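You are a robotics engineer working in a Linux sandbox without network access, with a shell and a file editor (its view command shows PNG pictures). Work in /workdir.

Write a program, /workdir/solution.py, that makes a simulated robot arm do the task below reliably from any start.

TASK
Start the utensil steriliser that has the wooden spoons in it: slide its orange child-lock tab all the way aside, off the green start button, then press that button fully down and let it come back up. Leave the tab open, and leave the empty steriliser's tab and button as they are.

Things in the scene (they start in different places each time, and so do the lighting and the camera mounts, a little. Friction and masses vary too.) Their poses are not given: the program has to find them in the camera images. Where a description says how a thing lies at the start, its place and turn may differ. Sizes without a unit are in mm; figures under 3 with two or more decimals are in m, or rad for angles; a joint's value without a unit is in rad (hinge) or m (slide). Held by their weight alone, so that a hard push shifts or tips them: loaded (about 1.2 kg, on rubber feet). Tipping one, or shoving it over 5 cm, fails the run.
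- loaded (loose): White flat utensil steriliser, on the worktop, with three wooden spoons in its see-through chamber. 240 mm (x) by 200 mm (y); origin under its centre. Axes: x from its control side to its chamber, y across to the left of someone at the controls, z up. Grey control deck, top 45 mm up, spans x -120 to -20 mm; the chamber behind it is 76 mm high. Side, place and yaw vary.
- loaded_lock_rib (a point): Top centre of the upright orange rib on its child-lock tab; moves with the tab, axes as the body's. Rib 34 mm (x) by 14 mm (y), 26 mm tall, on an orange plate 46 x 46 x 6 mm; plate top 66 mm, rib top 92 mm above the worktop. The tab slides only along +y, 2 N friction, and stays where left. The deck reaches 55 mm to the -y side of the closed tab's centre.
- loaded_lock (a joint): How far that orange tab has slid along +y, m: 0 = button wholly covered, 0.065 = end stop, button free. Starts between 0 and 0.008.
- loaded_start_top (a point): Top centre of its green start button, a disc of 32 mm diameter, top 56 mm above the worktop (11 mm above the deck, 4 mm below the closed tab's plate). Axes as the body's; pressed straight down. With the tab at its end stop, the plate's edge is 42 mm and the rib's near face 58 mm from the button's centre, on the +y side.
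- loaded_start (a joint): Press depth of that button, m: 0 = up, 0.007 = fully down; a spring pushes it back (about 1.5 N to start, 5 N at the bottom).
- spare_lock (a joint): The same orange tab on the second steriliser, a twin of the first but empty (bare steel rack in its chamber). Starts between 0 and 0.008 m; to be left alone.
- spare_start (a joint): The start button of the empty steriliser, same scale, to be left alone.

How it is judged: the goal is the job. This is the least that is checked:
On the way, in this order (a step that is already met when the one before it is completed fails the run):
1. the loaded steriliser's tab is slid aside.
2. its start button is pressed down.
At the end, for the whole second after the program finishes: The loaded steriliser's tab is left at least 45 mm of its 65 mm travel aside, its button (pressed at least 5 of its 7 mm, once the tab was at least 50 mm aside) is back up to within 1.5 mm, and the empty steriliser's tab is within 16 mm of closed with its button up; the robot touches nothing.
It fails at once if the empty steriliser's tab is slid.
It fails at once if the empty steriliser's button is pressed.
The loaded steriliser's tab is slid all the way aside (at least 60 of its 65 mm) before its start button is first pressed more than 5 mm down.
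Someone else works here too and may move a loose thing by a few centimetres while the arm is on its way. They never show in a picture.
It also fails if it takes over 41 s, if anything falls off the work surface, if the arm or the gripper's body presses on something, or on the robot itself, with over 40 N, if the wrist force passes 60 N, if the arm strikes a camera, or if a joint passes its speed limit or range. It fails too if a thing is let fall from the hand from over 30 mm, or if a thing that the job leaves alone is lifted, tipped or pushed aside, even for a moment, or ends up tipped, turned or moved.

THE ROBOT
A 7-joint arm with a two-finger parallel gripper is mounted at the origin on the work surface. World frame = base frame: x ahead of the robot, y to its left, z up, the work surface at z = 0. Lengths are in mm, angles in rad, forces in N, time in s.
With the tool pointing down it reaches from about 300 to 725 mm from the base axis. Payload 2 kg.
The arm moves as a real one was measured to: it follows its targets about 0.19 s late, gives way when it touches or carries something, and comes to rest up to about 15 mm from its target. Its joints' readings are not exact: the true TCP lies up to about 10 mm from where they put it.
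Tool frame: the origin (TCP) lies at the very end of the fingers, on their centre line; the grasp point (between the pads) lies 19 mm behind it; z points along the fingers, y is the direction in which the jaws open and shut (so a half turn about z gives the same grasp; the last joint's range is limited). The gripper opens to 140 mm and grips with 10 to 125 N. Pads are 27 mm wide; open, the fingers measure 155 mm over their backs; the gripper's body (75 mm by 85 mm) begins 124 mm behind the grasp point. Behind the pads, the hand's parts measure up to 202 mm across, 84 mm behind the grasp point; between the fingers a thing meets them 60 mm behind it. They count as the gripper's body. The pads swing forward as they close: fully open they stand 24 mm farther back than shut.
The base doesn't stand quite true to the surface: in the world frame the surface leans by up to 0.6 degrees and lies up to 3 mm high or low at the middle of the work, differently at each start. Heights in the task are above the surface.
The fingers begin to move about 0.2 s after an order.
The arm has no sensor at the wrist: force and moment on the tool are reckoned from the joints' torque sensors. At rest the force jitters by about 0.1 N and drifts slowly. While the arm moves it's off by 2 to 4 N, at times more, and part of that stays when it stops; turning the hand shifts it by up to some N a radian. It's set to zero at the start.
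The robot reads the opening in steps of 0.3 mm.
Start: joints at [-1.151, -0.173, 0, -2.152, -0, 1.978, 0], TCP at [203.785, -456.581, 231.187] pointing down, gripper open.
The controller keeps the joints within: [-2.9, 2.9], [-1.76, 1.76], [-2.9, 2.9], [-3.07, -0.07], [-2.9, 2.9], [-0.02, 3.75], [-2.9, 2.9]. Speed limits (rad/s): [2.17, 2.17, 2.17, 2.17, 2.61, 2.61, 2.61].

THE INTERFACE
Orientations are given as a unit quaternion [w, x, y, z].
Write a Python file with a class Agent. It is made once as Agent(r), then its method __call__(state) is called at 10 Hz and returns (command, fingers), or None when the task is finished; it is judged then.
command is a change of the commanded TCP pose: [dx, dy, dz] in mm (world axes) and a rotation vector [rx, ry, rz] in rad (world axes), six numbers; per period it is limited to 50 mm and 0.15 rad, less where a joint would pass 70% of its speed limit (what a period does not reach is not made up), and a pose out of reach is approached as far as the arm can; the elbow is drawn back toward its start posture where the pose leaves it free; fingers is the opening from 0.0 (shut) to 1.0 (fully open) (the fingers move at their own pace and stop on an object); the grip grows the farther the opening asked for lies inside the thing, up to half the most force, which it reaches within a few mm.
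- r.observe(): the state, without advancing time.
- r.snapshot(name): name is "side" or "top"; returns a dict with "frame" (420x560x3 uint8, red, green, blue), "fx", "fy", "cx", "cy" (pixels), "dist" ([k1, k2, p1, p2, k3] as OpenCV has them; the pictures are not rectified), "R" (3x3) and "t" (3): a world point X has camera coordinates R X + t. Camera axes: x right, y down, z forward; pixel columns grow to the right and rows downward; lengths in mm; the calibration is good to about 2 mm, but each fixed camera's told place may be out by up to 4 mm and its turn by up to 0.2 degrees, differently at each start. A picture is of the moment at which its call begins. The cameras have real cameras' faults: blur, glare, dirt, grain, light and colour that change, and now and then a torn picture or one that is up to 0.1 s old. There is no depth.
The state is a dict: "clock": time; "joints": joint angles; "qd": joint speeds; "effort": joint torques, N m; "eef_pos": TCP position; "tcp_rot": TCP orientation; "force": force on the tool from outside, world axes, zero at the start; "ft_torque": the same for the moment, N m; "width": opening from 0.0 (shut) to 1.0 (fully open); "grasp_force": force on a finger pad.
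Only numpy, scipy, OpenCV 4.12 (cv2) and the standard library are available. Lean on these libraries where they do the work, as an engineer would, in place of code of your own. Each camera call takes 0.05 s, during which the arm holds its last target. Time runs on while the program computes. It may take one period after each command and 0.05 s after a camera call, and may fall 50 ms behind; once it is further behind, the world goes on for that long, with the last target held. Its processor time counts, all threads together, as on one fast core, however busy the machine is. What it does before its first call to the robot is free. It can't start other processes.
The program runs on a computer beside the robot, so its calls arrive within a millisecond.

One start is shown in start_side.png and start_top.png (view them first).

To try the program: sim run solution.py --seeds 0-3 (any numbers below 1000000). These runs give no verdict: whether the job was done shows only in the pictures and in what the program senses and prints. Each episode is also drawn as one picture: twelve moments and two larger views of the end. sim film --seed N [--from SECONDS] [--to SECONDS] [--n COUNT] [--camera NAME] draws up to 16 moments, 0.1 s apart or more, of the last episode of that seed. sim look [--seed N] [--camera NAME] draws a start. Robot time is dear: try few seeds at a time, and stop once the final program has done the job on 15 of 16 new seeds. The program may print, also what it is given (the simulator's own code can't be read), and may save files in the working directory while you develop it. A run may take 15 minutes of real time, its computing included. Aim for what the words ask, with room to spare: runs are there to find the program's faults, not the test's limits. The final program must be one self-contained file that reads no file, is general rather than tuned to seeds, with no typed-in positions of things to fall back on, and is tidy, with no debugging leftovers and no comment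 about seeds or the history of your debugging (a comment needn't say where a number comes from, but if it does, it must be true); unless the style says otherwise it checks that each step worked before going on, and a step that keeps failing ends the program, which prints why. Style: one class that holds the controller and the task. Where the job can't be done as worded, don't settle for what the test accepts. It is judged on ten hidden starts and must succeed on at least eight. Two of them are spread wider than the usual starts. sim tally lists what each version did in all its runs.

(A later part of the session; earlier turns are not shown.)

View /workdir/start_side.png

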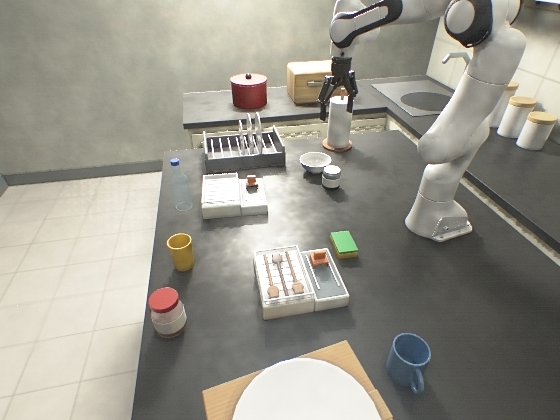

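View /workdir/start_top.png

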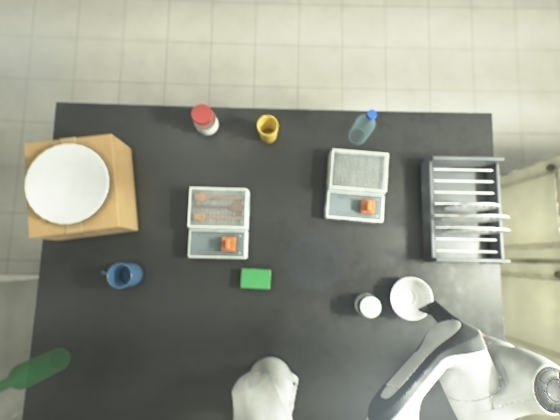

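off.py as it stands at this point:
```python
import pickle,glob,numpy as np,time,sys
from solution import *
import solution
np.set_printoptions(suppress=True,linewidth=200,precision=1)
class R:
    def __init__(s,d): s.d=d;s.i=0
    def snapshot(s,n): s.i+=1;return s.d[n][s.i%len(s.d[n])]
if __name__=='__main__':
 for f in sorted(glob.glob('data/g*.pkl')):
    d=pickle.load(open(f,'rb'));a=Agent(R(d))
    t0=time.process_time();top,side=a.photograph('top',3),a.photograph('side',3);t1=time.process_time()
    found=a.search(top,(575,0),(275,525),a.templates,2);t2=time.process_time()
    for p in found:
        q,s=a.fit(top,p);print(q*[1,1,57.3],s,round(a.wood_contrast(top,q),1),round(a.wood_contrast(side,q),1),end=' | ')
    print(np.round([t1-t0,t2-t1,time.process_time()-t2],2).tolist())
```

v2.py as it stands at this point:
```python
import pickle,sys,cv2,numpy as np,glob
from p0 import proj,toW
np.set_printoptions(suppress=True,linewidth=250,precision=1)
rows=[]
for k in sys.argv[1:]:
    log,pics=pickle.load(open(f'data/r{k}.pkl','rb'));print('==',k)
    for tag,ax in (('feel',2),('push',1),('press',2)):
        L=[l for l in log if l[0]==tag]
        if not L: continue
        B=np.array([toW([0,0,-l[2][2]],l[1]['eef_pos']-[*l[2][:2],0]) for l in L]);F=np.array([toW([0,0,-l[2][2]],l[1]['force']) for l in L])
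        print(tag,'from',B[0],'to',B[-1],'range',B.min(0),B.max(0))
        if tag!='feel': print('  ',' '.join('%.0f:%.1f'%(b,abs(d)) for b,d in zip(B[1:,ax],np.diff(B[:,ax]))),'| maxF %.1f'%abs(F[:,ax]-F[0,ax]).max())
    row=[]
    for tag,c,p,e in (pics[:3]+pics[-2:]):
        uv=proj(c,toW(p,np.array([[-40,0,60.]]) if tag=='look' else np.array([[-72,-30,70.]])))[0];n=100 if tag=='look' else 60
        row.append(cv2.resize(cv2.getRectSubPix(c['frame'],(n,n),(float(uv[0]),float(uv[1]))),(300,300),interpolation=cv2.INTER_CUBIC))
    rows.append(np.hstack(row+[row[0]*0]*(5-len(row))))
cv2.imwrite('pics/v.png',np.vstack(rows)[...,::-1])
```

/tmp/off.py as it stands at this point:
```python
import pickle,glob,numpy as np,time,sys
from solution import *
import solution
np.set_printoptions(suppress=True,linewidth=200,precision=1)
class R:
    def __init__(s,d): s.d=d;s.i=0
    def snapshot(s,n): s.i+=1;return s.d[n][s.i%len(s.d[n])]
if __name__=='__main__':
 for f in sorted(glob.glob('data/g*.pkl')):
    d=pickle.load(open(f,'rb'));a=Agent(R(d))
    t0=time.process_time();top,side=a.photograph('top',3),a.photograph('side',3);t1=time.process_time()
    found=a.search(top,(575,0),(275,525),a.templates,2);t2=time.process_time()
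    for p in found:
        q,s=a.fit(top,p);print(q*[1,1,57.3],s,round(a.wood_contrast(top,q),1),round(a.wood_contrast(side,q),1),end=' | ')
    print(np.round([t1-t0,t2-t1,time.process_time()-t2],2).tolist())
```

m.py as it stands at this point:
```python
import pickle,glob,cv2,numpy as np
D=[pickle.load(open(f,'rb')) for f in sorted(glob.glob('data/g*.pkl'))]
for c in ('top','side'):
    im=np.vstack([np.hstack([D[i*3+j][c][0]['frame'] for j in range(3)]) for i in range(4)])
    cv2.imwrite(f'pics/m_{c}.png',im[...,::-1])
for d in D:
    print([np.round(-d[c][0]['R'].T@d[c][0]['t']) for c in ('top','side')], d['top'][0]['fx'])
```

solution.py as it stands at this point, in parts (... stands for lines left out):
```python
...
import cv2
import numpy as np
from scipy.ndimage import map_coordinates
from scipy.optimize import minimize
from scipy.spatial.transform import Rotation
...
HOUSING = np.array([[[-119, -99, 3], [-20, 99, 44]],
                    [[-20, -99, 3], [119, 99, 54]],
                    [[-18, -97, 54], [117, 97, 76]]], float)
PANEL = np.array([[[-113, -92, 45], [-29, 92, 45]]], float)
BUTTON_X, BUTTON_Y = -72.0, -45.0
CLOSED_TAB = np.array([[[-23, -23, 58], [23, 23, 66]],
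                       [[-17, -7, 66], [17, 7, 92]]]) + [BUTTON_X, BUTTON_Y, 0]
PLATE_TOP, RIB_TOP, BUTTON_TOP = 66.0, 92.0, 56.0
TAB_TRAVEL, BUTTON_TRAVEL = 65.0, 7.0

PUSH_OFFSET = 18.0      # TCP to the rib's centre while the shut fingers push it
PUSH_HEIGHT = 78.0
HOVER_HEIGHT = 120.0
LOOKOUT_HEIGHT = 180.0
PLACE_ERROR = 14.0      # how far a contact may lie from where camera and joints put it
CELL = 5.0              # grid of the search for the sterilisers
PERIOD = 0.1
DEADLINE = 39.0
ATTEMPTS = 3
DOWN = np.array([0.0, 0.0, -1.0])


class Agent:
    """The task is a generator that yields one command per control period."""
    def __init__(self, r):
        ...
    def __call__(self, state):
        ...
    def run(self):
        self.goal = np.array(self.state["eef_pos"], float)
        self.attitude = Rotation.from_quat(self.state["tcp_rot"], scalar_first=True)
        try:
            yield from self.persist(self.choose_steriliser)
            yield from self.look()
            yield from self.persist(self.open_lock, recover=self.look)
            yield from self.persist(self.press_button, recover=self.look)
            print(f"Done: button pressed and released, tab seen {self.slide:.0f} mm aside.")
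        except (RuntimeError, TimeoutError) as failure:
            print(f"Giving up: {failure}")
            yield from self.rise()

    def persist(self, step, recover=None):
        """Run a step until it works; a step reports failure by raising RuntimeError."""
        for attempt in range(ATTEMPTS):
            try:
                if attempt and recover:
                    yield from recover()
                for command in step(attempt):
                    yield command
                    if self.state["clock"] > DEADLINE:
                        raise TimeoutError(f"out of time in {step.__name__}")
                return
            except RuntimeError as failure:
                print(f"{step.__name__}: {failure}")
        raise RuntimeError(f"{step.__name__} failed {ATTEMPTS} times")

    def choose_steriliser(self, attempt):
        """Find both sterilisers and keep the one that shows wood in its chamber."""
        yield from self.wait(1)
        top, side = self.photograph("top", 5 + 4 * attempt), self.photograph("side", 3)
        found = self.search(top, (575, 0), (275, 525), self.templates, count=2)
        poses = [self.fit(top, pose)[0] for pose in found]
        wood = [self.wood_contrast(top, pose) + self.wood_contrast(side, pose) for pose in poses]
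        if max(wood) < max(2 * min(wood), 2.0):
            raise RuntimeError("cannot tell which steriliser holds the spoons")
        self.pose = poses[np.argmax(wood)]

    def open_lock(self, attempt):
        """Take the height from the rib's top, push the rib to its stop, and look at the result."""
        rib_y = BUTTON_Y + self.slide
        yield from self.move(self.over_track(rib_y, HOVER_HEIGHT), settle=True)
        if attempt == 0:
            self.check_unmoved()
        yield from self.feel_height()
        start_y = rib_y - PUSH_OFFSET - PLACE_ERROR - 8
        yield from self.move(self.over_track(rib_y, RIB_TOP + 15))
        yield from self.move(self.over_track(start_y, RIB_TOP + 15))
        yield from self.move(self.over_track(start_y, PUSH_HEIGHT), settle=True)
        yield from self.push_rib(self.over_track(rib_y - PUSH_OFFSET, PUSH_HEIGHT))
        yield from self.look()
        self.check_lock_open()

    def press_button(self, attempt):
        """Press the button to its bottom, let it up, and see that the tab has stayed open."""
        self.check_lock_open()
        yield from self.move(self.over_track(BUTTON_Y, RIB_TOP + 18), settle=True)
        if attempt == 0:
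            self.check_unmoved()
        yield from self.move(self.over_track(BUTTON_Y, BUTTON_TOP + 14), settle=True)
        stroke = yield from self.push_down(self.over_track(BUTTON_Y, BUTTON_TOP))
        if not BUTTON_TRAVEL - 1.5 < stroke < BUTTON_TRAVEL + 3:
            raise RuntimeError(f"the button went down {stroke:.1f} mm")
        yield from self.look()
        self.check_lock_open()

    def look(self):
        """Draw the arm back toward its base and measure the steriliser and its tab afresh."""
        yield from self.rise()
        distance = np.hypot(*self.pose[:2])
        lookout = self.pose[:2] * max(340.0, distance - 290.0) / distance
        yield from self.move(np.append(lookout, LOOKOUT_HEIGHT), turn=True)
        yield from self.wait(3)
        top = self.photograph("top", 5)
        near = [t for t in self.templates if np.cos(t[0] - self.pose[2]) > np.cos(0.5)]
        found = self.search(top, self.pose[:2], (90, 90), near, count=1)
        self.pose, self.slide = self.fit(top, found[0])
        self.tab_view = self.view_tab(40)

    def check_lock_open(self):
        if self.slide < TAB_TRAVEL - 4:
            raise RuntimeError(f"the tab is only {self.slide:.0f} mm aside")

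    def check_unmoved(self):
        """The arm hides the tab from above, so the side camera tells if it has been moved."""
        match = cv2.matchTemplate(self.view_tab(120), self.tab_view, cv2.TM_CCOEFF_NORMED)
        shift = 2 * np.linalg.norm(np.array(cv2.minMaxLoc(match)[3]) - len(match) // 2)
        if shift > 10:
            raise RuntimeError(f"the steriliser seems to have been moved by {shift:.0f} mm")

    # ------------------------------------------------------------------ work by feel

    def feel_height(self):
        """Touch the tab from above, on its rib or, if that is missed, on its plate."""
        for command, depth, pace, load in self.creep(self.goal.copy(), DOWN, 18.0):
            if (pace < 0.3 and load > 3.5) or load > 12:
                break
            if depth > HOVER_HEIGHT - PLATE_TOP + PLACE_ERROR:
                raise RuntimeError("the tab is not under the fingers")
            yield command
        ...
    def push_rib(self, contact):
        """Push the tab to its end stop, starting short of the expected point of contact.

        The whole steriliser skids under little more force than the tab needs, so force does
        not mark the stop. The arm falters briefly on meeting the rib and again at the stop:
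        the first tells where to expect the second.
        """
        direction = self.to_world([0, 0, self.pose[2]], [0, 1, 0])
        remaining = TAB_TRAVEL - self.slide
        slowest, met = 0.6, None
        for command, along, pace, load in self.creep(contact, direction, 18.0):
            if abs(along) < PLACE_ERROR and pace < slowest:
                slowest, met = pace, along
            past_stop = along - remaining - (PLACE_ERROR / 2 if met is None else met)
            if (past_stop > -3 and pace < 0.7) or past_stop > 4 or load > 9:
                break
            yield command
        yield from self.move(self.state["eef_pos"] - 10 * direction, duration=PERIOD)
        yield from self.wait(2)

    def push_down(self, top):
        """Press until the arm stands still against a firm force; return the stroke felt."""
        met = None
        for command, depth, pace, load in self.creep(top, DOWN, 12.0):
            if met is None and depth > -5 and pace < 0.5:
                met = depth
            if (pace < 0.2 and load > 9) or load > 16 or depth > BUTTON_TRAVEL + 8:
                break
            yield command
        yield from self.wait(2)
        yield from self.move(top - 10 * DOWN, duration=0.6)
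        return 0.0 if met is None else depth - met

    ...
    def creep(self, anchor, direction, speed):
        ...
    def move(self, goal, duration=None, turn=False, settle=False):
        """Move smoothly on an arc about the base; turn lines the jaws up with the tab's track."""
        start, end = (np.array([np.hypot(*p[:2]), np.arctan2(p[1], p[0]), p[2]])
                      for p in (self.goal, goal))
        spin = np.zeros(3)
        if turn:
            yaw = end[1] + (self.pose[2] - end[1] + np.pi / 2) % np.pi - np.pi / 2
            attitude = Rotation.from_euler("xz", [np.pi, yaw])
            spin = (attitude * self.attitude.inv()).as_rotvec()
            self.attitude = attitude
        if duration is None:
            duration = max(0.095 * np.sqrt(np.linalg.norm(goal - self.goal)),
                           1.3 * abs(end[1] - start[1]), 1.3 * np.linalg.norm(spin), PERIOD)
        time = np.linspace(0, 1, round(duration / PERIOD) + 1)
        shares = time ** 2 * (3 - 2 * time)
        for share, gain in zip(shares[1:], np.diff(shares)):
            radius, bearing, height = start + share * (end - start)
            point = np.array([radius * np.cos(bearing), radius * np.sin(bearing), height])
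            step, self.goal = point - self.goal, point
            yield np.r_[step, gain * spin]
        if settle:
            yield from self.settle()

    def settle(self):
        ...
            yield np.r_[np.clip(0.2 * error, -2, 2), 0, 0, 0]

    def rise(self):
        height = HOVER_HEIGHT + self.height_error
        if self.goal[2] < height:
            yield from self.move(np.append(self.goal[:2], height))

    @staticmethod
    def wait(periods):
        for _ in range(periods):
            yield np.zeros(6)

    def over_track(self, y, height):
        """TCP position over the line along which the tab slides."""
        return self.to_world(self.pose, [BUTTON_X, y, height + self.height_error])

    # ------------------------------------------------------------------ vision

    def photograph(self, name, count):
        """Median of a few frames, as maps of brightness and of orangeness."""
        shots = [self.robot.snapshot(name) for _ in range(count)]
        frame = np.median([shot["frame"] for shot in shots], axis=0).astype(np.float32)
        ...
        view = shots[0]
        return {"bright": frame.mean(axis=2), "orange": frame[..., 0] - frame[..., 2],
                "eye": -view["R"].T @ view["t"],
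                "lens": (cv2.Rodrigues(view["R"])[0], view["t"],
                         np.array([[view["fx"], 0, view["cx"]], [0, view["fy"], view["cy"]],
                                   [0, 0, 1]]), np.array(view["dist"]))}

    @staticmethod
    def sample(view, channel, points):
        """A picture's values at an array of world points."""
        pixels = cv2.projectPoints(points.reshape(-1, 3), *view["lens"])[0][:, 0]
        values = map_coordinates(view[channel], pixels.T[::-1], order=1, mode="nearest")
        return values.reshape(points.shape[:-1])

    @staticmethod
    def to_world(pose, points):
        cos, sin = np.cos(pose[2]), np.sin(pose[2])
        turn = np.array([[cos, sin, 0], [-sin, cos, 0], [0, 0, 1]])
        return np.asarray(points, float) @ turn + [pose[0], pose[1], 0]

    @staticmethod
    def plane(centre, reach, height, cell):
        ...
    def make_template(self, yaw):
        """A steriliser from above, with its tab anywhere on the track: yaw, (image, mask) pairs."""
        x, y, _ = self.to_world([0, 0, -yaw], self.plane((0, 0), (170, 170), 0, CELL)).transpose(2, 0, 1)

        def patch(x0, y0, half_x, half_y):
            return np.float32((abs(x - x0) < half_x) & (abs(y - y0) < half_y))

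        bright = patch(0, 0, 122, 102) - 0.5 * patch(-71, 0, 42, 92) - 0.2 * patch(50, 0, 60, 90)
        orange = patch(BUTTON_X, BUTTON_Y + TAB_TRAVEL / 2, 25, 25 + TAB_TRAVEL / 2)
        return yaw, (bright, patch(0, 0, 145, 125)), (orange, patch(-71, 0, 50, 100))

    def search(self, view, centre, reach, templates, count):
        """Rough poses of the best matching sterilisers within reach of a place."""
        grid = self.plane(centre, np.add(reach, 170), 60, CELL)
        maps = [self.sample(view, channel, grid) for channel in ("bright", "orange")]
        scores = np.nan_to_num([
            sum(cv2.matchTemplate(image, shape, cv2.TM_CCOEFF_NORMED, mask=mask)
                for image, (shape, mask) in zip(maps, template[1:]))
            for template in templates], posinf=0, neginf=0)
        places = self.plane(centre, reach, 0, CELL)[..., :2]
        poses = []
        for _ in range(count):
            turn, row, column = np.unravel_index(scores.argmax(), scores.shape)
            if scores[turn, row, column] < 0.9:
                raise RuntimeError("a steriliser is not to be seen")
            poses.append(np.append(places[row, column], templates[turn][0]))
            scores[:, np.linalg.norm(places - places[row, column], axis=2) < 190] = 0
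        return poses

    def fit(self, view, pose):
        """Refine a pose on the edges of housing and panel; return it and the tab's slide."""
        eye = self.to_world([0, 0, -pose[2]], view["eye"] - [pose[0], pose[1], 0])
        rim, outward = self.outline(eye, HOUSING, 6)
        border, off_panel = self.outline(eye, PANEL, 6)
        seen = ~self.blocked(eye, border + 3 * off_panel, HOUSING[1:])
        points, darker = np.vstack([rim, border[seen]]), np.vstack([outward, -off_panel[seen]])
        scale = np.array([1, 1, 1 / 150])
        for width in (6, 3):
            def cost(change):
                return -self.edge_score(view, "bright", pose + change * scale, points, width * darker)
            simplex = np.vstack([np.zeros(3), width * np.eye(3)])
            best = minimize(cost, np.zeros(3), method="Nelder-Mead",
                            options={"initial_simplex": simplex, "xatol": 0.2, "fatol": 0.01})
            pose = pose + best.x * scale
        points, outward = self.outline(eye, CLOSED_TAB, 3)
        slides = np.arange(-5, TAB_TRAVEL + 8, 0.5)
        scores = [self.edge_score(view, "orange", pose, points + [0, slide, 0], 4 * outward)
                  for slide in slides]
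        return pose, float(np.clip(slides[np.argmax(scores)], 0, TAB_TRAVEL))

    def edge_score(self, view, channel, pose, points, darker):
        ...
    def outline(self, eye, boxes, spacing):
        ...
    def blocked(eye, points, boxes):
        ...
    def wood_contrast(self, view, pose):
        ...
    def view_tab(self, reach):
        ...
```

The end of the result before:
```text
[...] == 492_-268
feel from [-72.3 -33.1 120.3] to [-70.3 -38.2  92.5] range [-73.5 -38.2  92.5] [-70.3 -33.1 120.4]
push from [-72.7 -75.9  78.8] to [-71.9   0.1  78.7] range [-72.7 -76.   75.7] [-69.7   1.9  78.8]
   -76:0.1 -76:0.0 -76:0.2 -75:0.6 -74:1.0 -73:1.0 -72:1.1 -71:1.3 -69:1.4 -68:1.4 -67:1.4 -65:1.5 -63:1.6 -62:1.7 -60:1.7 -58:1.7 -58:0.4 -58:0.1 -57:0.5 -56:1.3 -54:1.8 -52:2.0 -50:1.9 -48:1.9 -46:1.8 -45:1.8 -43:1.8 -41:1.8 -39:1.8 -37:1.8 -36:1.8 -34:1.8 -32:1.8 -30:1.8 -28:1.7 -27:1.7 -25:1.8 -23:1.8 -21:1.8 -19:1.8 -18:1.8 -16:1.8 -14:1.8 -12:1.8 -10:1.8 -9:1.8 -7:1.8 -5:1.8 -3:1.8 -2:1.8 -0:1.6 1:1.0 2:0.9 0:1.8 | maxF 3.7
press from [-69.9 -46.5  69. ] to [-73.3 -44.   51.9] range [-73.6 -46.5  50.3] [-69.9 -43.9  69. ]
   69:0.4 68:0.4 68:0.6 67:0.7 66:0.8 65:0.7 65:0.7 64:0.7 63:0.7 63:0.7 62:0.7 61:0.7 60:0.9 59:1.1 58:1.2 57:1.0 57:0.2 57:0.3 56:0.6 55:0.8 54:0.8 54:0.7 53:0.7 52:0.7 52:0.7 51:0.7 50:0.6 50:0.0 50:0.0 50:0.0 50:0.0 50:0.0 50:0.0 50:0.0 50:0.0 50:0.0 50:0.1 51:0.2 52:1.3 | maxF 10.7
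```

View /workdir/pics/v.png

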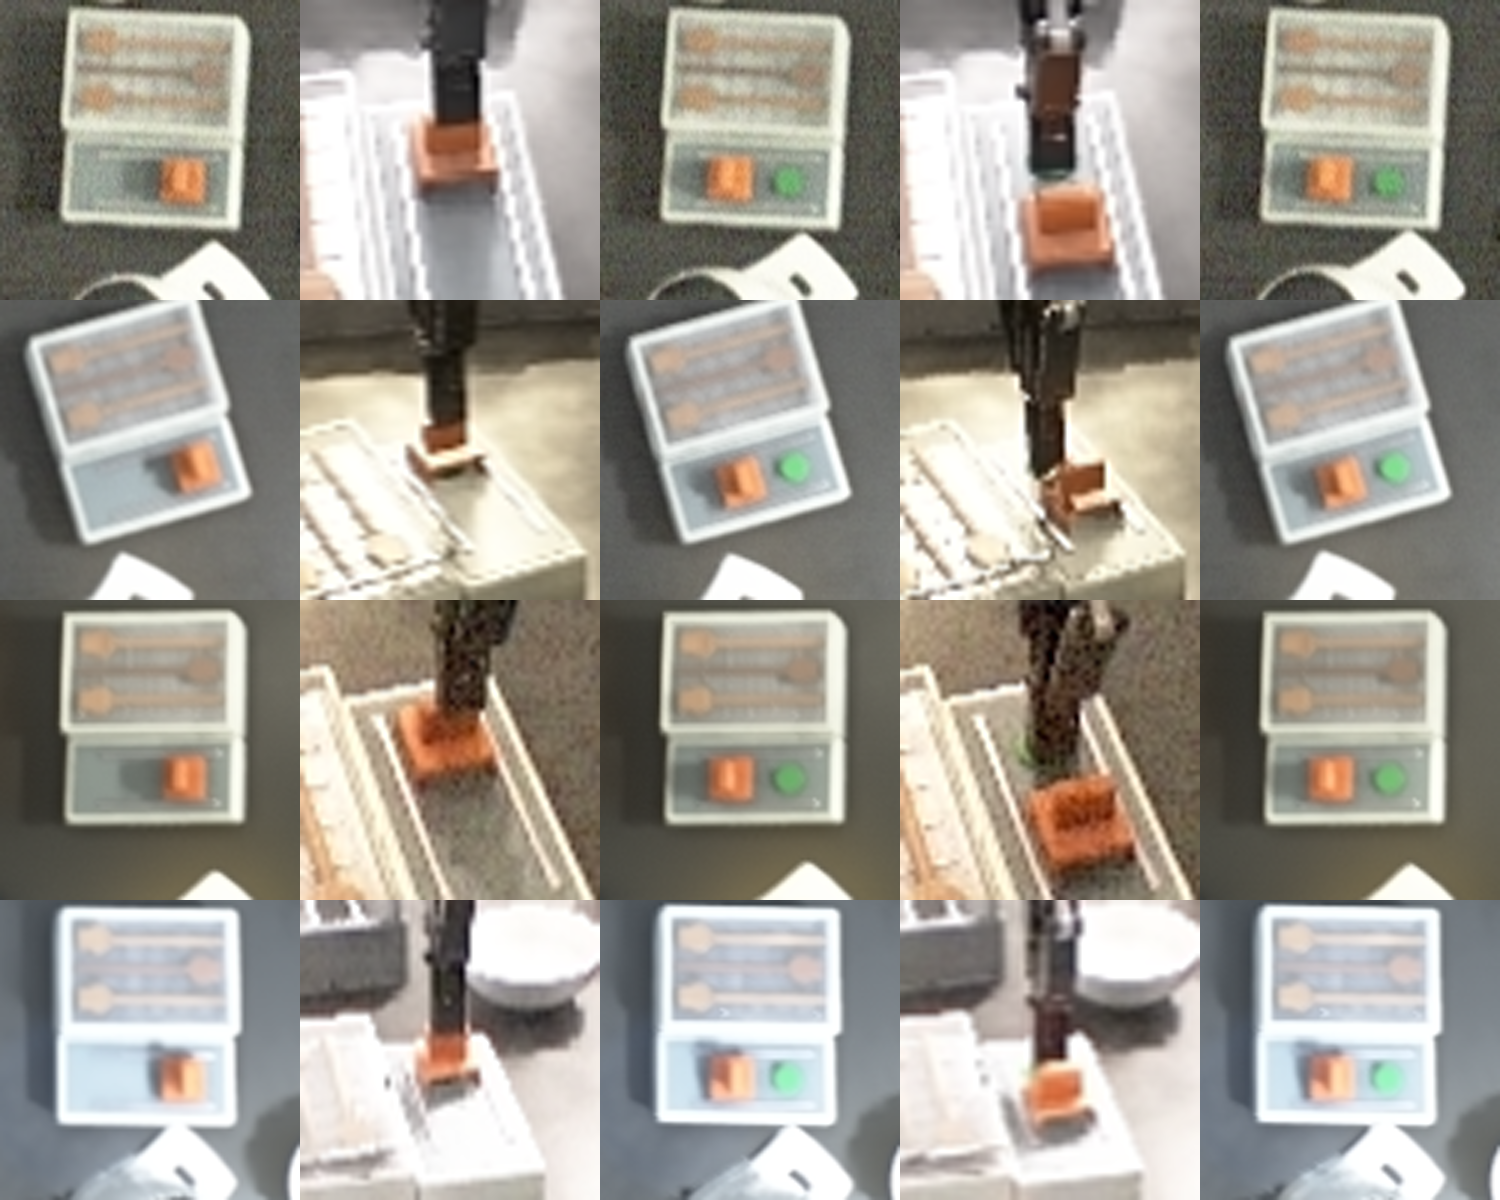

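```bash
cd /workdir; python3 - <<'E'
s=open('solution.py').read()
def rep(a,b):
    global s
    assert s.count(a)==1,a
    s=s.replace(a,b)
rep("PUSH_OFFSET = 18.0 ","PUSH_OFFSET = 19.0 ")
rep("TAB_TRAVEL, BUTTON_TRAVEL = 65.0, 7.0\n","TAB_TRAVEL, BUTTON_TRAVEL = 65.0, 7.0\nTAB_OPEN = 61.5         # a tab seen this far aside counts as at its stop\n")
rep("DEADLINE = 39.0","DEADLINE = 38.5")
rep("""            yield from self.look()
            yield from self.persist(self.open_lock, recover=self.look)
            yield from self.persist(self.press_button, recover=self.look)
""","""            yield from self.persist(self.look)
            yield from self.persist(self.open_lock)
            yield from self.persist(self.press_button)
            yield from self.persist(self.confirm)
""")
rep("def persist(self, step, recover=None):","def persist(self, step):")
rep("""                if attempt and recover:
                    yield from recover()
""","")
rep("""        poses = [self.fit(top, pose)[0] for pose in found]
""","""        poses = [self.fit(top, pose)[0] for pose in found]
""")
rep("""        if max(wood) < max(2 * min(wood), 2.0):
""","""        if max(wood) < (max(2 * min(wood), 2.0) if len(wood) == 2 else 5.0):
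""")
a=s.index("    def open_lock");b=s.index("    def check_unmoved")
s=s[:a]+'''    def open_lock(self, attempt):
        """Take the height from the rib's top, push the rib to its stop, and look at the result."""
        if attempt:
            yield from self.look()
        if self.slide >= TAB_OPEN:
            return
        rib_y = BUTTON_Y + self.slide
        yield from self.move(self.over_track(rib_y, HOVER_HEIGHT), settle=True)
        if not attempt:
            self.check_unmoved()
        yield from self.feel_height()
        start_y = rib_y - PUSH_OFFSET - PLACE_ERROR - 8
        yield from self.move(self.over_track(rib_y, RIB_TOP + 15))
        yield from self.move(self.over_track(start_y, RIB_TOP + 15))
        yield from self.move(self.over_track(start_y, PUSH_HEIGHT), settle=True)
        if not attempt:
            self.check_unmoved()
        yield from self.push_rib(self.over_track(rib_y - PUSH_OFFSET, PUSH_HEIGHT))
        yield from self.confirm()

    def press_button(self, attempt):
        """Press the button to its bottom, let it up, and check the stroke that was felt."""
        if attempt:
            yield from self.confirm()
        yield from self.move(self.over_track(BUTTON_Y, RIB_TOP + 18))
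        yield from self.wait(2)
        if not attempt:
            self.check_unmoved()
        yield from self.move(self.over_track(BUTTON_Y, BUTTON_TOP + 15), settle=True)
        stroke = yield from self.push_down(self.over_track(BUTTON_Y, BUTTON_TOP))
        if not BUTTON_TRAVEL - 1 < stroke < BUTTON_TRAVEL + 3:
            raise RuntimeError(f"the button went down {stroke:.1f} mm")

    def confirm(self, attempt=0):
        """Stand clear and see that the tab is all the way aside."""
        yield from self.look(attempt)
        if self.slide < TAB_OPEN:
            raise RuntimeError(f"the tab is only {self.slide:.0f} mm aside")

    def look(self, attempt=0):
        """Draw the arm out of the top camera's way and measure steriliser and tab afresh.

        The arm goes back toward its base and, where there is no room for that, also sideways.
        """
        yield from self.rise()
        distance, bearing, _ = self.cylindrical(self.pose)
        radius = max(340.0, distance - 290.0)
        bearing += np.copysign(np.clip((600.0 - distance) / 150.0, 0, 0.8), bearing)
        yield from self.move(self.cartesian(radius, bearing, LOOKOUT_HEIGHT), turn=True)
        yield from self.wait(3)
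        top = self.photograph("top", 5 + 4 * attempt)
        near = [t for t in self.templates if np.cos(t[0] - self.pose[2]) > np.cos(0.5)]
        found = self.search(top, self.pose[:2], (90, 90), near, count=1)
        self.pose, self.slide = self.fit(top, found[0])
        self.tab_view = self.view_tab(40)

'''+s[b:]
rep("if (past_stop > -3 and pace < 0.7)","if (past_stop > -min(3, remaining / 3) and pace < 0.7)")
rep("self.creep(top, DOWN, 12.0)","self.creep(top, DOWN, 14.0)")
rep("""        start, end = (np.array([np.hypot(*p[:2]), np.arctan2(p[1], p[0]), p[2]])
                      for p in (self.goal, goal))
""","""        start, end = self.cylindrical(self.goal), self.cylindrical(goal)
""")
rep("""            radius, bearing, height = start + share * (end - start)
            point = np.array([radius * np.cos(bearing), radius * np.sin(bearing), height])
""","""            point = self.cartesian(*(start + share * (end - start)))
""")
rep("""            yaw = end[1] + (self.pose[2] - end[1] + np.pi / 2) % np.pi - np.pi / 2
""","""            yaw = end[1] + (self.pose[2] - end[1] + np.pi / 2) % np.pi - np.pi / 2
""")
rep("""    def over_track(""","""    @staticmethod
    def cylindrical(point):
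        return np.array([np.hypot(point[0], point[1]), np.arctan2(point[1], point[0]), point[2]])

    @staticmethod
    def cartesian(radius, bearing, height):
        return np.array([radius * np.cos(bearing), radius * np.sin(bearing), height])

    def over_track(""")
rep("""                raise RuntimeError("a steriliser is not to be seen")
""","""                break
""")
rep("""< 190] = 0
""","""< 190] = 0
        if not poses:
            raise RuntimeError("no steriliser is to be seen")
""")
rep('''"""Rough poses of the best matching sterilisers within reach of a place."""''','''"""Rough poses of up to count sterilisers within reach of a place, best match first."""''')
rep("""        x, y, _ = self.to_world([0, 0, -yaw], self.plane((0, 0), (170, 170), 0, CELL)).transpose(2, 0, 1)
""","""        grid = self.plane((0, 0), (TEMPLATE_REACH, TEMPLATE_REACH), 0, CELL)
        x, y, _ = self.to_world([0, 0, -yaw], grid).transpose(2, 0, 1)
""")
rep("np.add(reach, 170)","np.add(reach, TEMPLATE_REACH)")
rep("PERIOD = 0.1\n","TEMPLATE_REACH = 170.0\nPERIOD = 0.1\n")
open('solution.py','w').write(s)
w=open('wrap.txt').read()
w=w.replace("def look(s):","def look(s,attempt=0):").replace("super().look()","super().look(attempt)")
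w+='''    def check_unmoved(s):
        m=cv2.matchTemplate(s.view_tab(120),s.tab_view,cv2.TM_CCOEFF_NORMED);_,v,_,l=cv2.minMaxLoc(m)
        sh=2*np.linalg.norm(np.array(l)-len(m)//2);s.P('side',sh,v*100)
        if sh>10: s.snap('moved');raise RuntimeError('moved')
'''
open('wrap.txt','w').write(w)
E
sed 's/            if scores\[turn, row, column\] < 0.9:/            print(round(float(scores.max()),2),end=" ")\n&/' solution.py > /tmp/solution.py; sed 's/templates,2)/templates,3)/' off.py > /tmp/off.py; python3 /tmp/off.py | cut -c1-16
cat solution.py wrap.txt > dev.py; sim run dev.py --seeds 6-11 | grep -v drawn| tee out.txt; python3 v2.py $(grep -oP 'key \K\S+' out.txt) | grep -v '^   '
```

View /workdir/pics/v.png

```text
1.42 1.35 0.97 [
1.41 1.37 0.7 [6
1.44 1.3 0.78 [ 
1.39 1.37 0.6 [6
1.41 1.32 0.77 [
1.4 1.32 0.76 [ 
1.4 1.35 0.8 [68
1.42 1.26 0.74 [
1.42 1.32 1.02 [
1.41 1.38 0.77 [
1.4 1.4 0.65 [64
1.36 1.05 0.81 [
seed 6: ran (30.31 s, 0.81 s of it while the program computed)
  peaks (forces smoothed over 0.04 s; joint_speed as a share of its limit): {'wrist_N': 8.41, 'joint_speed': 0.37}
  printed:
    0.1 key 550_273 [550.7, 273.4, -14.5]
    3.9 look shift [0.0, 0.1, 0.1] slide 2.0 raw 2.0
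    6.7 side 0.0 99.8
    8.4 dz 7.3
    11.0 side 0.0 99.6
    19.2 look shift [-0.0, 0.0, 0.0] slide 65.0 raw 65.5
    21.2 side 0.0 99.9
    25.4 bottom [-71.5, -45.8, 49.8]
    26.2 stroke 6.5
    28.5 look shift [0.0, -0.0, -0.1] slide 65.0 raw 65.5
    Done: button pressed and released, tab seen 65 mm aside.
seed 7: ran (29.37 s, 0.78 s of it while the program computed)
  peaks (forces smoothed over 0.04 s; joint_speed as a share of its limit): {'wrist_N': 12.68, 'joint_speed': 0.33}
  printed:
    0.1 key 502_-223 [502.1, -223.3, -2.0]
    2.9 look shift [0.0, 0.2, 0.0] slide 4.0 raw 4.0
    5.6 side 2.0 99.8
    7.7 dz 2.6
    9.7 side 6.0 98.9
    17.9 look shift [-0.4, 1.3, -0.2] slide 65.0 raw 65.5
    19.9 side 0.0 99.8
    24.4 bottom [-70.3, -44.5, 49.7]
    25.3 stroke 6.6
    27.6 look shift [-0.1, -0.0, -0.0] slide 65.0 raw 65.5
    Done: button pressed and released, tab seen 65 mm aside.
seed 8: ran (30.87 s, 0.67 s of it while the program computed)
  peaks (forces smoothed over 0.04 s; joint_speed as a share of its limit): {'wrist_N': 11.56, 'joint_speed': 0.37}
  printed:
    0.1 key 587_324 [587.5, 324.8, 7.8]
    3.9 look shift [-0.1, -0.1, 0.1] slide 3.5 raw 3.5
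    6.4 side 0.0 99.8
    8.3 dz 4.0
    10.6 side 0.0 99.5
    18.9 look shift [0.1, 0.3, -0.1] slide 64.5 raw 64.5
    20.9 side 0.0 99.3
    25.9 bottom [-74.4, -45.9, 49.9]
    26.7 stroke 6.9
    29.1 look shift [-0.0, 0.1, 0.0] slide 64.5 raw 64.5
    Done: button pressed and released, tab seen 64 mm aside.
seed 9: ran (30.73 s, 0.83 s of it while the program computed)
  peaks (forces smoothed over 0.04 s; joint_speed as a share of its limit): {'wrist_N': 10.34, 'joint_speed': 0.4}
  printed:
    0.1 key 603_-130 [604.0, -130.4, 25.8]
    3.6 look shift [-0.0, 0.0, -0.1] slide 5.5 raw 5.5
    6.4 side 2.8 99.8
    8.4 dz 4.2
    10.4 side 2.0 98.4
    18.8 look shift [-1.6, 2.1, -0.3] slide 65.0 raw 66.5
    21.0 side 0.0 99.7
    25.6 bottom [-71.3, -45.6, 49.8]
    26.4 stroke 6.7
    28.9 look shift [-0.0, -0.0, -0.0] slide 65.0 raw 67.0
    Done: button pressed and released, tab seen 65 mm aside.
seed 10: ran (30.09 s, 0.69 s of it while the program computed)
  peaks (forces smoothed over 0.04 s; joint_speed as a share of its limit): {'wrist_N': 10.03, 'joint_speed': 0.37}
  printed:
    0.1 key 647_161 [647.1, 161.1, -11.6]
    3.7 look shift [0.0, 0.1, -0.0] slide 7.0 raw 7.0
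    6.3 side 0.0 99.5
    8.0 dz 6.3
    10.5 side 2.0 98.8
    18.2 look shift [0.0, 0.2, -0.0] slide 64.0 raw 64.0
    20.3 side 0.0 99.6
    25.0 bottom [-74.1, -46.0, 49.9]
    25.9 stroke 6.4
    28.3 look shift [-0.0, -0.1, 0.0] slide 64.5 raw 64.5
    Done: button pressed and released, tab seen 64 mm aside.
seed 11: ran (30.53 s, 0.73 s of it while the program computed)
  peaks (forces smoothed over 0.04 s; joint_speed as a share of its limit): {'wrist_N': 12.31, 'joint_speed': 0.39}
  printed:
    0.1 key 551_305 [551.2, 305.6, -0.6]
    3.8 look shift [0.1, -0.0, -0.1] slide 7.0 raw 7.0
    6.5 side 0.0 99.7
    8.7 dz 0.3
    11.2 side 0.0 99.0
    19.5 look shift [0.0, -0.1, -0.1] slide 65.0 raw 66.5
    21.6 side 2.0 99.4
    25.5 bottom [-70.7, -45.8, 49.7]
    26.4 stroke 6.8
    28.8 look shift [-0.0, 0.1, 0.0] slide 65.0 raw 68.0
    Done: button pressed and released, tab seen 65 mm aside.
6 run
== 550_273
feel from [-74.1 -44.  120.3] to [-71.3 -42.   99.3] range [-74.1 -44.3  99.3] [-71.3 -42.  120.3]
push from [-70.  -82.6  86.2] to [-70.7   3.1  85. ] range [-75.4 -83.1  84.8] [-70.    4.7  86.2]
press from [-69.5 -45.7  77.1] to [-71.3 -45.6  59.4] range [-71.5 -46.   57.2] [-69.5 -44.9  77.1]
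== 502_-223
feel from [-73.3 -38.9 120.3] to [-69.2 -42.   94.6] range [-73.3 -42.   94.6] [-69.2 -38.9 120.3]
push from [-71.2 -80.1  80.8] to [-71.7   0.6  80.2] range [-71.7 -80.1  77.7] [-68.7   2.4  80.9]
press from [-74.1 -45.2  75.7] to [-70.1 -44.6  53.7] range [-74.1 -45.2  52.3] [-70.1 -44.4  75.7]
== 587_324
feel from [-73.8 -41.9 117.9] to [-73.5 -43.9  96.4] range [-75.4 -45.1  96.4] [-71.7 -41.9 119.1]
push from [-69.4 -82.8  83.4] to [-69.9   3.3  80.8] range [-76.1 -82.8  80.7] [-69.4   5.9  83.4]
press from [-68.6 -45.4  73.4] to [-74.1 -45.8  55.4] range [-74.4 -46.   53.8] [-68.6 -45.   73.4]
== 603_-130
feel from [-70.7 -38.2 118.2] to [-73.7 -37.7  96.2] range [-75.4 -39.9  96.2] [-70.7 -36.7 119. ]
push from [-73.9 -79.3  82.7] to [-71.5   1.7  82.1] range [-73.9 -79.4  79.4] [-69.6   3.3  82.7]
press from [-73.1 -44.3  77.9] to [-71.1 -45.8  55.6] range [-73.1 -45.8  53.9] [-71.1 -44.2  77.9]
== 647_161
feel from [-74.1 -38.3 118. ] to [-73.4 -40.6  98.3] range [-75.2 -41.6  98.3] [-72.  -38.3 119.3]
push from [-69.3 -79.2  85.1] to [-70.5  -1.2  83.1] range [-76.3 -79.2  82.8] [-69.3   1.   85.1]
press from [-69.3 -44.1  75.9] to [-73.8 -45.9  58. ] range [-74.1 -46.1  56.2] [-69.3 -44.1  75.9]
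== 551_305
feel from [-74.8 -38.9 119.6] to [-70.7 -37.9  92.2] range [-74.8 -39.9  92.2] [-70.7 -37.9 120.4]
push from [-69.3 -79.   79.3] to [-70.4   4.5  77.8] range [-75.7 -79.   77.8] [-69.3   6.7  79.3]
press from [-69.8 -45.4  70.1] to [-70.5 -45.7  51.4] range [-70.7 -45.9  49.9] [-69.4 -45.2  70.2]
```

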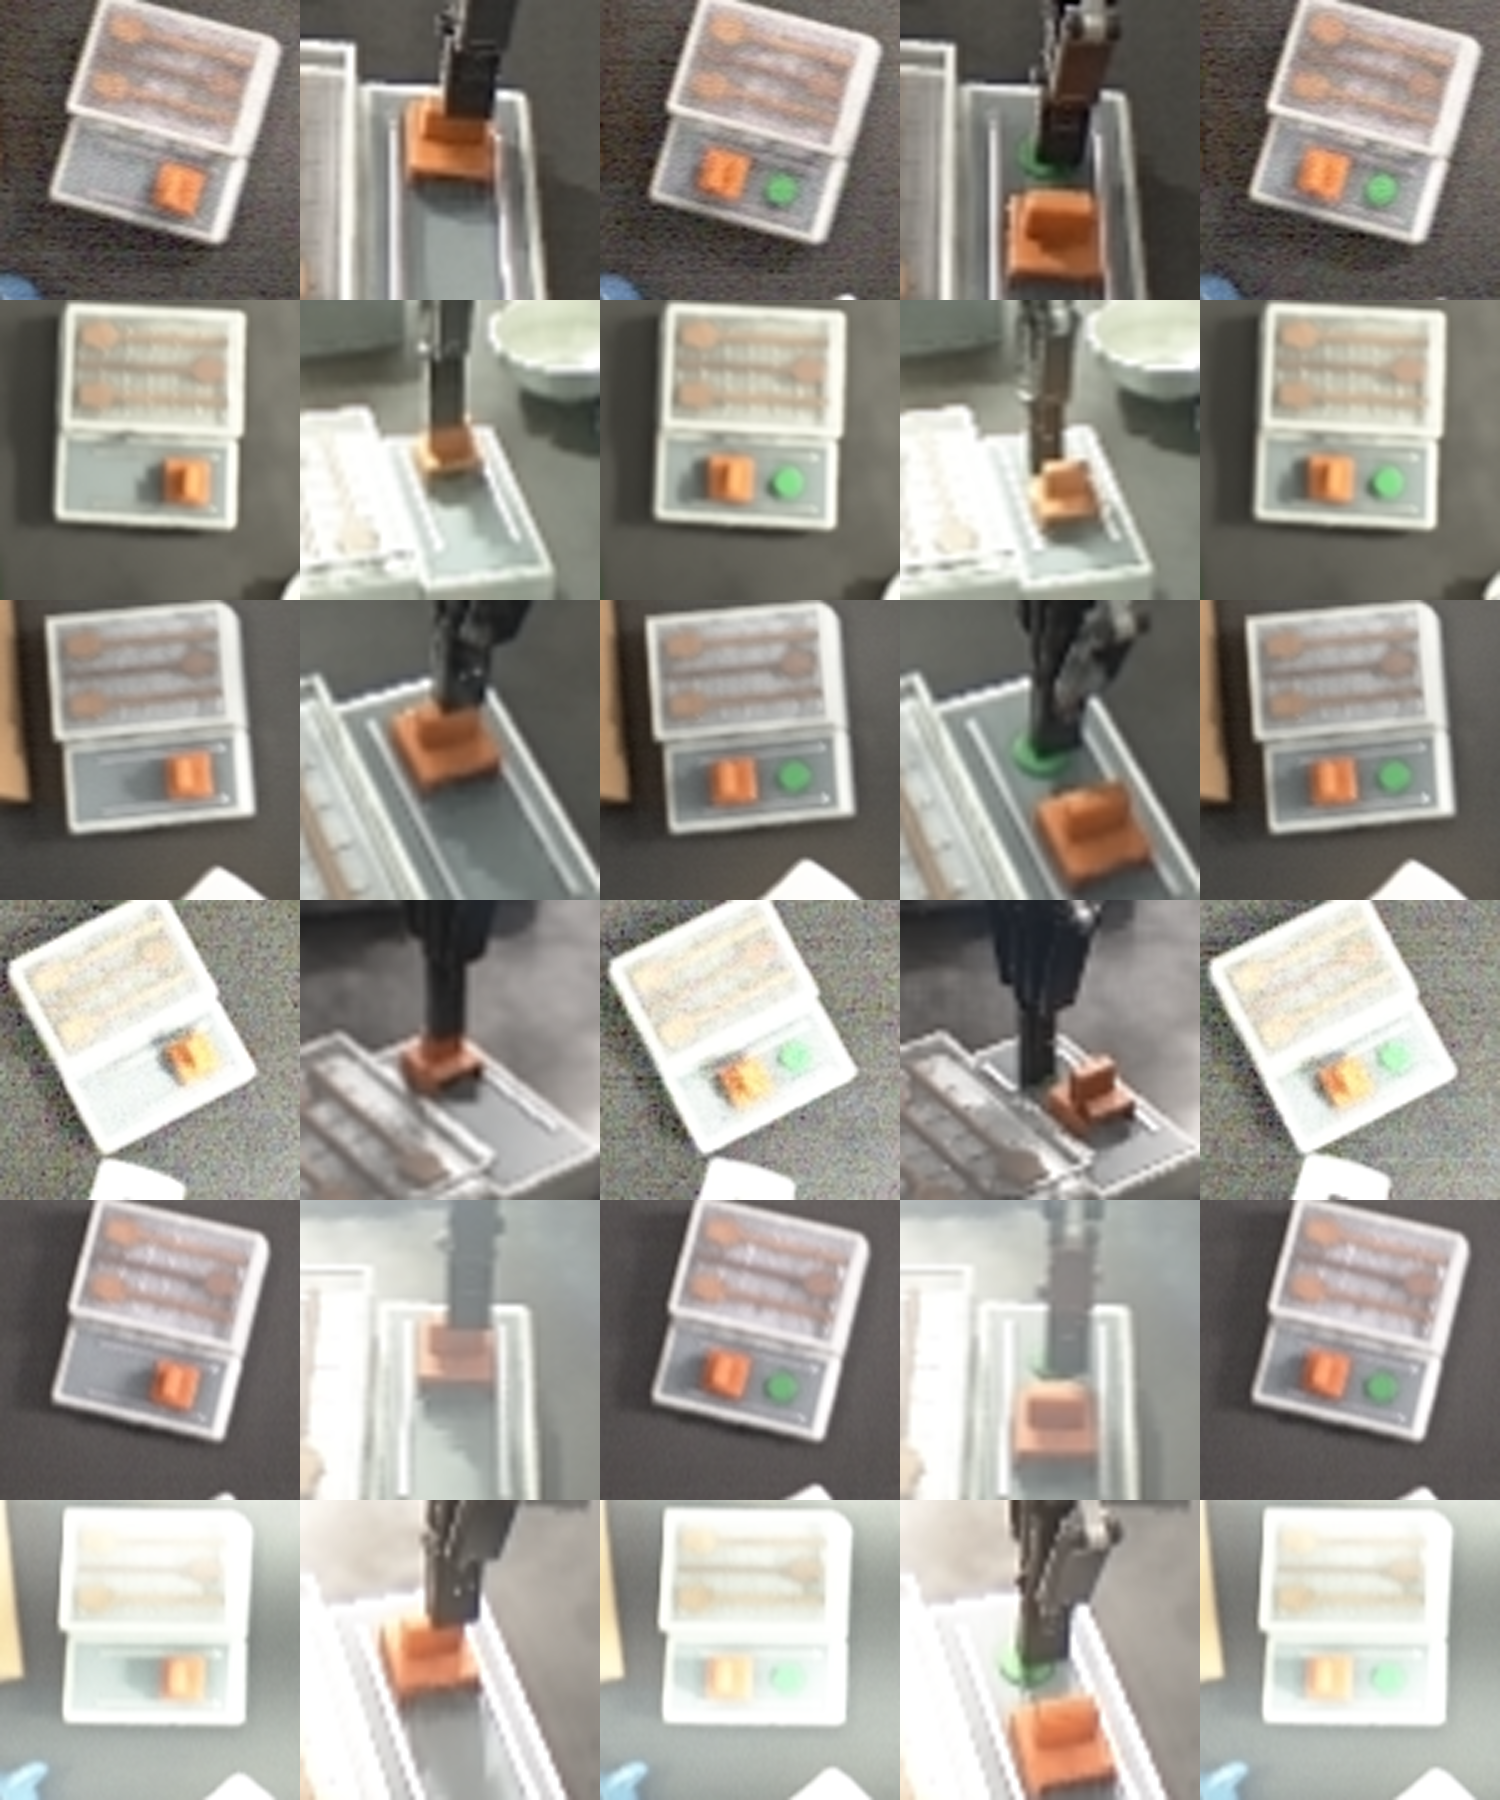

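```bash
cd /workdir; python3 v2.py 502_-223 551_305 587_324| grep -A1 push
cat > /tmp/off2.py <<'E'
import sys;sys.path.insert(0,'/tmp')
exec(open('/tmp/solution.py').read().replace('< 0.9:','< 0.1:').replace("        points, outward = self.outline(eye, CLOSED_TAB, 3)","        self.e=-best.fun\n        points, outward = self.outline(eye, CLOSED_TAB, 3)"))
import glob,pickle
from off import R
for f in sorted(glob.glob('data/g*.pkl')):
    a=Agent(R(pickle.load(open(f,'rb'))));top,side=a.photograph('top',3),a.photograph('side',3)
    for p in a.search(top,(575,0),(275,525),a.templates,4):
        q,s=a.fit(top,p);print('(%d,%d) e%.2f w%.1f'%(q[0],q[1],a.e,a.wood_contrast(top,q)+a.wood_contrast(side,q)),end=' | ')
    print()
E
python3 /tmp/off2.py
cat solution.py wrap.txt > stress.py; cat >> stress.py <<'E'
Dev=Agent
class Agent(Dev):
    n=0
    def push_down(s,t):
        if s.pose[1]>0: t=t+s.to_world([0,0,s.pose[2]],[-10,0,0])
        return (yield from super().push_down(t))
    def press_button(s,a):
        if s.pose[1]>0 and a==0:
            s.pose[:2]+=s.to_world([0,0,s.pose[2]],[-10,0,0])[:2]
            s.check_unmoved=lambda:None
            s.push_down=lambda t:Dev.push_down(s,t)
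        yield from super().press_button(a)
    def look(s,attempt=0):
        yield from super().look(attempt);s.n+=1
        if s.pose[1]<0 and s.n==1: s.pose=s.pose+[20,-30,.1]
E
sim run stress.py --seeds 6-7 | grep -v drawn| tee out.txt; python3 v2.py $(grep -oP 'key \K\S+' out.txt) | grep -A1 press
```

View /workdir/pics/v.png

```text
push from [-71.2 -80.1  80.8] to [-71.7   0.6  80.2] range [-71.7 -80.1  77.7] [-68.7   2.4  80.9]
   -80:0.1 -80:0.0 -80:0.0 -80:0.2 -79:0.8 -78:1.2 -77:1.4 -75:1.5 -73:1.6 -72:1.5 -71:1.4 -69:1.5 -67:1.6 -66:1.6 -64:1.7 -62:1.7 -61:1.6 -61:0.1 -60:0.2 -60:0.8 -58:1.5 -56:1.9 -54:2.0 -52:1.9 -51:1.8 -49:1.8 -47:1.8 -45:1.8 -43:1.8 -42:1.8 -40:1.8 -38:1.8 -36:1.8 -34:1.8 -33:1.8 -31:1.8 -29:1.8 -27:1.8 -25:1.8 -24:1.8 -22:1.7 -20:1.8 -18:1.8 -17:1.8 -15:1.8 -13:1.8 -11:1.8 -9:1.8 -8:1.8 -6:1.8 -4:1.8 -2:1.8 -1:1.8 1:1.7 2:0.7 2:0.5 1:1.8 | maxF 5.7
--
push from [-69.3 -79.   79.3] to [-70.4   4.5  77.8] range [-75.7 -79.   77.8] [-69.3   6.7  79.3]
   -79:0.2 -78:0.4 -77:1.0 -76:1.4 -75:1.5 -73:1.4 -72:1.3 -70:1.3 -69:1.3 -68:1.3 -67:1.3 -65:1.4 -64:1.6 -62:1.8 -60:1.9 -58:1.9 -56:1.9 -54:1.9 -53:0.6 -53:0.4 -52:1.0 -50:1.6 -49:2.0 -46:2.0 -44:2.0 -43:1.9 -41:1.9 -39:1.9 -37:1.9 -35:1.9 -33:1.9 -31:1.9 -29:1.9 -27:1.8 -26:1.8 -24:1.8 -22:1.8 -20:1.8 -18:1.8 -16:1.8 -15:1.8 -13:1.8 -11:1.8 -9:1.8 -7:1.8 -6:1.8 -4:1.8 -2:1.8 -0:1.8 2:1.8 3:1.8 5:1.8 7:1.5 7:0.1 6:0.1 4:2.0 | maxF 4.1
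--
push from [-69.4 -82.8  83.4] to [-69.9   3.3  80.8] range [-76.1 -82.8  80.7] [-69.4   5.9  83.4]
   -82:0.5 -82:0.4 -81:1.2 -79:1.8 -77:1.9 -75:1.8 -73:1.7 -72:1.6 -70:1.5 -69:1.6 -67:1.6 -66:1.6 -64:1.5 -63:1.5 -61:1.5 -59:1.6 -58:1.7 -56:1.7 -56:0.1 -56:0.3 -55:0.8 -53:1.5 -52:1.9 -50:2.0 -48:1.9 -46:1.8 -44:1.8 -42:1.8 -40:1.8 -38:1.9 -37:1.9 -35:1.9 -33:1.9 -31:1.9 -29:1.9 -27:1.9 -25:1.9 -24:1.8 -22:1.8 -20:1.8 -18:1.8 -16:1.8 -15:1.8 -13:1.8 -11:1.8 -9:1.8 -8:1.8 -6:1.8 -4:1.8 -2:1.8 -0:1.8 1:1.8 3:1.8 5:1.8 6:0.9 6:0.1 3:2.5 | maxF 4.3
1.42 1.35 0.97 0.69 (638,158) e2.16 w2.1 | (640,-183) e1.97 w14.7 | (318,-476) e0.20 w6.5 | (618,504) e0.13 w16.7 | 
1.41 1.37 0.7 0.68 (679,212) e2.22 w17.4 | (620,-138) e2.22 w0.7 | (488,-354) e0.16 w1.6 | (595,536) e0.04 w14.1 | 
1.44 1.3 0.78 0.73 (611,-143) e2.16 w0.7 | (648,144) e1.77 w15.7 | (286,-420) e0.24 w4.9 | (610,-383) e0.04 w0.9 | 
1.39 1.37 0.6 0.58 (685,272) e1.90 w1.0 | (665,-190) e1.95 w6.1 | (330,-471) e0.20 w2.5 | (847,-126) e0.16 w18.6 | 
1.41 1.32 0.77 0.73 (543,-233) e2.17 w1.0 | (587,259) e2.06 w20.7 | (332,270) e0.07 w1.2 | (763,1) e0.09 w5.1 | 
1.4 1.32 0.76 0.68 (614,-103) e1.97 w1.0 | (550,273) e1.96 w18.5 | (577,-348) e0.08 w1.2 | (843,-494) e0.11 w8.5 | 
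1.4 1.35 0.8 0.66 (680,158) e2.22 w0.6 | (501,-223) e1.87 w9.5 | (292,-381) e0.24 w3.1 | (589,519) e0.03 w12.7 | 
1.42 1.26 0.74 0.72 (687,233) e2.16 w1.4 | (491,-268) e1.72 w9.0 | (850,-129) e0.06 w12.1 | (373,248) e0.04 w0.8 | 
1.42 1.32 1.02 0.77 (537,-117) e2.02 w0.5 | (587,324) e2.17 w16.5 | (612,-365) e0.08 w0.4 | (312,-507) e0.27 w3.5 | 
1.41 1.38 0.77 0.66 (552,289) e1.99 w1.3 | (603,-130) e1.50 w10.5 | (771,146) e0.17 w3.6 | (457,-377) e0.18 w2.5 | 
1.4 1.4 0.65 0.63 (647,161) e1.99 w13.4 | (577,-221) e1.91 w0.3 | (601,520) e0.01 w15.6 | (364,-496) e0.29 w3.1 | 
1.36 1.05 0.81 0.67 (550,305) e1.29 w16.4 | (523,-276) e1.12 w0.2 | (785,238) e0.28 w20.8 | (534,536) e0.17 w22.4 | 
seed 6: ran (30.05 s, 0.7 s of it while the program computed)
  peaks (forces smoothed over 0.04 s; joint_speed as a share of its limit): {'wrist_N': 8.38, 'joint_speed': 0.39}
  printed:
    0.1 key 550_273 [550.7, 273.4, -14.5]
    3.8 look shift [-0.1, -0.1, 0.0] slide 2.0 raw 2.0
    6.4 side 0.0 99.8
    8.2 dz 7.3
    10.7 side 0.0 99.8
    19.0 look shift [0.1, 0.1, 0.1] slide 65.0 raw 65.5
    25.1 bottom [-72.0, -45.1, 49.9]
    25.9 stroke 6.5
    28.2 look shift [9.8, -2.4, 0.1] slide 65.0 raw 65.5
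    Done: button pressed and released, tab seen 65 mm aside.
seed 7: ran (33.3 s, 0.65 s of it while the program computed)
  peaks (forces smoothed over 0.04 s; joint_speed as a share of its limit): {'wrist_N': 10.85, 'joint_speed': 0.36}
  printed:
    0.1 key 502_-223 [502.1, -223.3, -2.0]
    2.9 look shift [0.1, 0.2, -0.0] slide 4.0 raw 4.0
    5.7 side 42.2 98.6
    open_lock: moved
    7.5 look shift [-20.0, 29.9, -5.8] slide 4.0 raw 4.0
    12.1 dz 2.6
    22.0 look shift [-0.5, 1.5, -0.2] slide 65.0 raw 65.5
    23.9 side 0.0 99.8
    28.4 bottom [-70.9, -44.7, 49.9]
    29.2 stroke 6.3
    31.6 look shift [0.0, 0.0, -0.0] slide 65.0 raw 65.0
    Done: button pressed and released, tab seen 65 mm aside.
2 run
press from [-69.9 -45.3  77.2] to [-71.9 -45.   59.4] range [-72.1 -45.4  57.2] [-69.9 -44.4  77.2]
   77:0.0 77:0.0 77:0.0 77:0.4 76:0.7 75:0.9 74:1.0 73:1.2 71:1.4 70:1.5 69:1.5 67:1.4 66:1.4 64:1.4 64:0.6 63:0.3 63:0.6 62:0.8 61:0.9 60:0.8 60:0.8 59:0.8 58:0.8 57:0.8 57:0.0 57:0.0 57:0.0 57:0.0 57:0.0 57:0.1 58:0.4 59:1.8 | maxF 9.3
--
press from [-73.9 -44.1  74.5] to [-70.7 -44.8  53.8] range [-73.9 -44.8  52.5] [-70.7 -43.8  74.5]
   74:0.8 73:0.8 72:1.0 71:1.2 69:1.4 68:1.4 67:1.4 65:1.3 64:1.3 63:1.3 61:1.3 60:1.3 59:0.9 59:0.3 58:0.4 58:0.8 57:0.9 56:0.9 55:0.8 54:0.8 53:0.8 53:0.8 53:0.0 53:0.0 53:0.0 52:0.0 52:0.0 52:0.0 52:0.0 53:0.1 53:0.2 54:1.0 | maxF 10.4
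```

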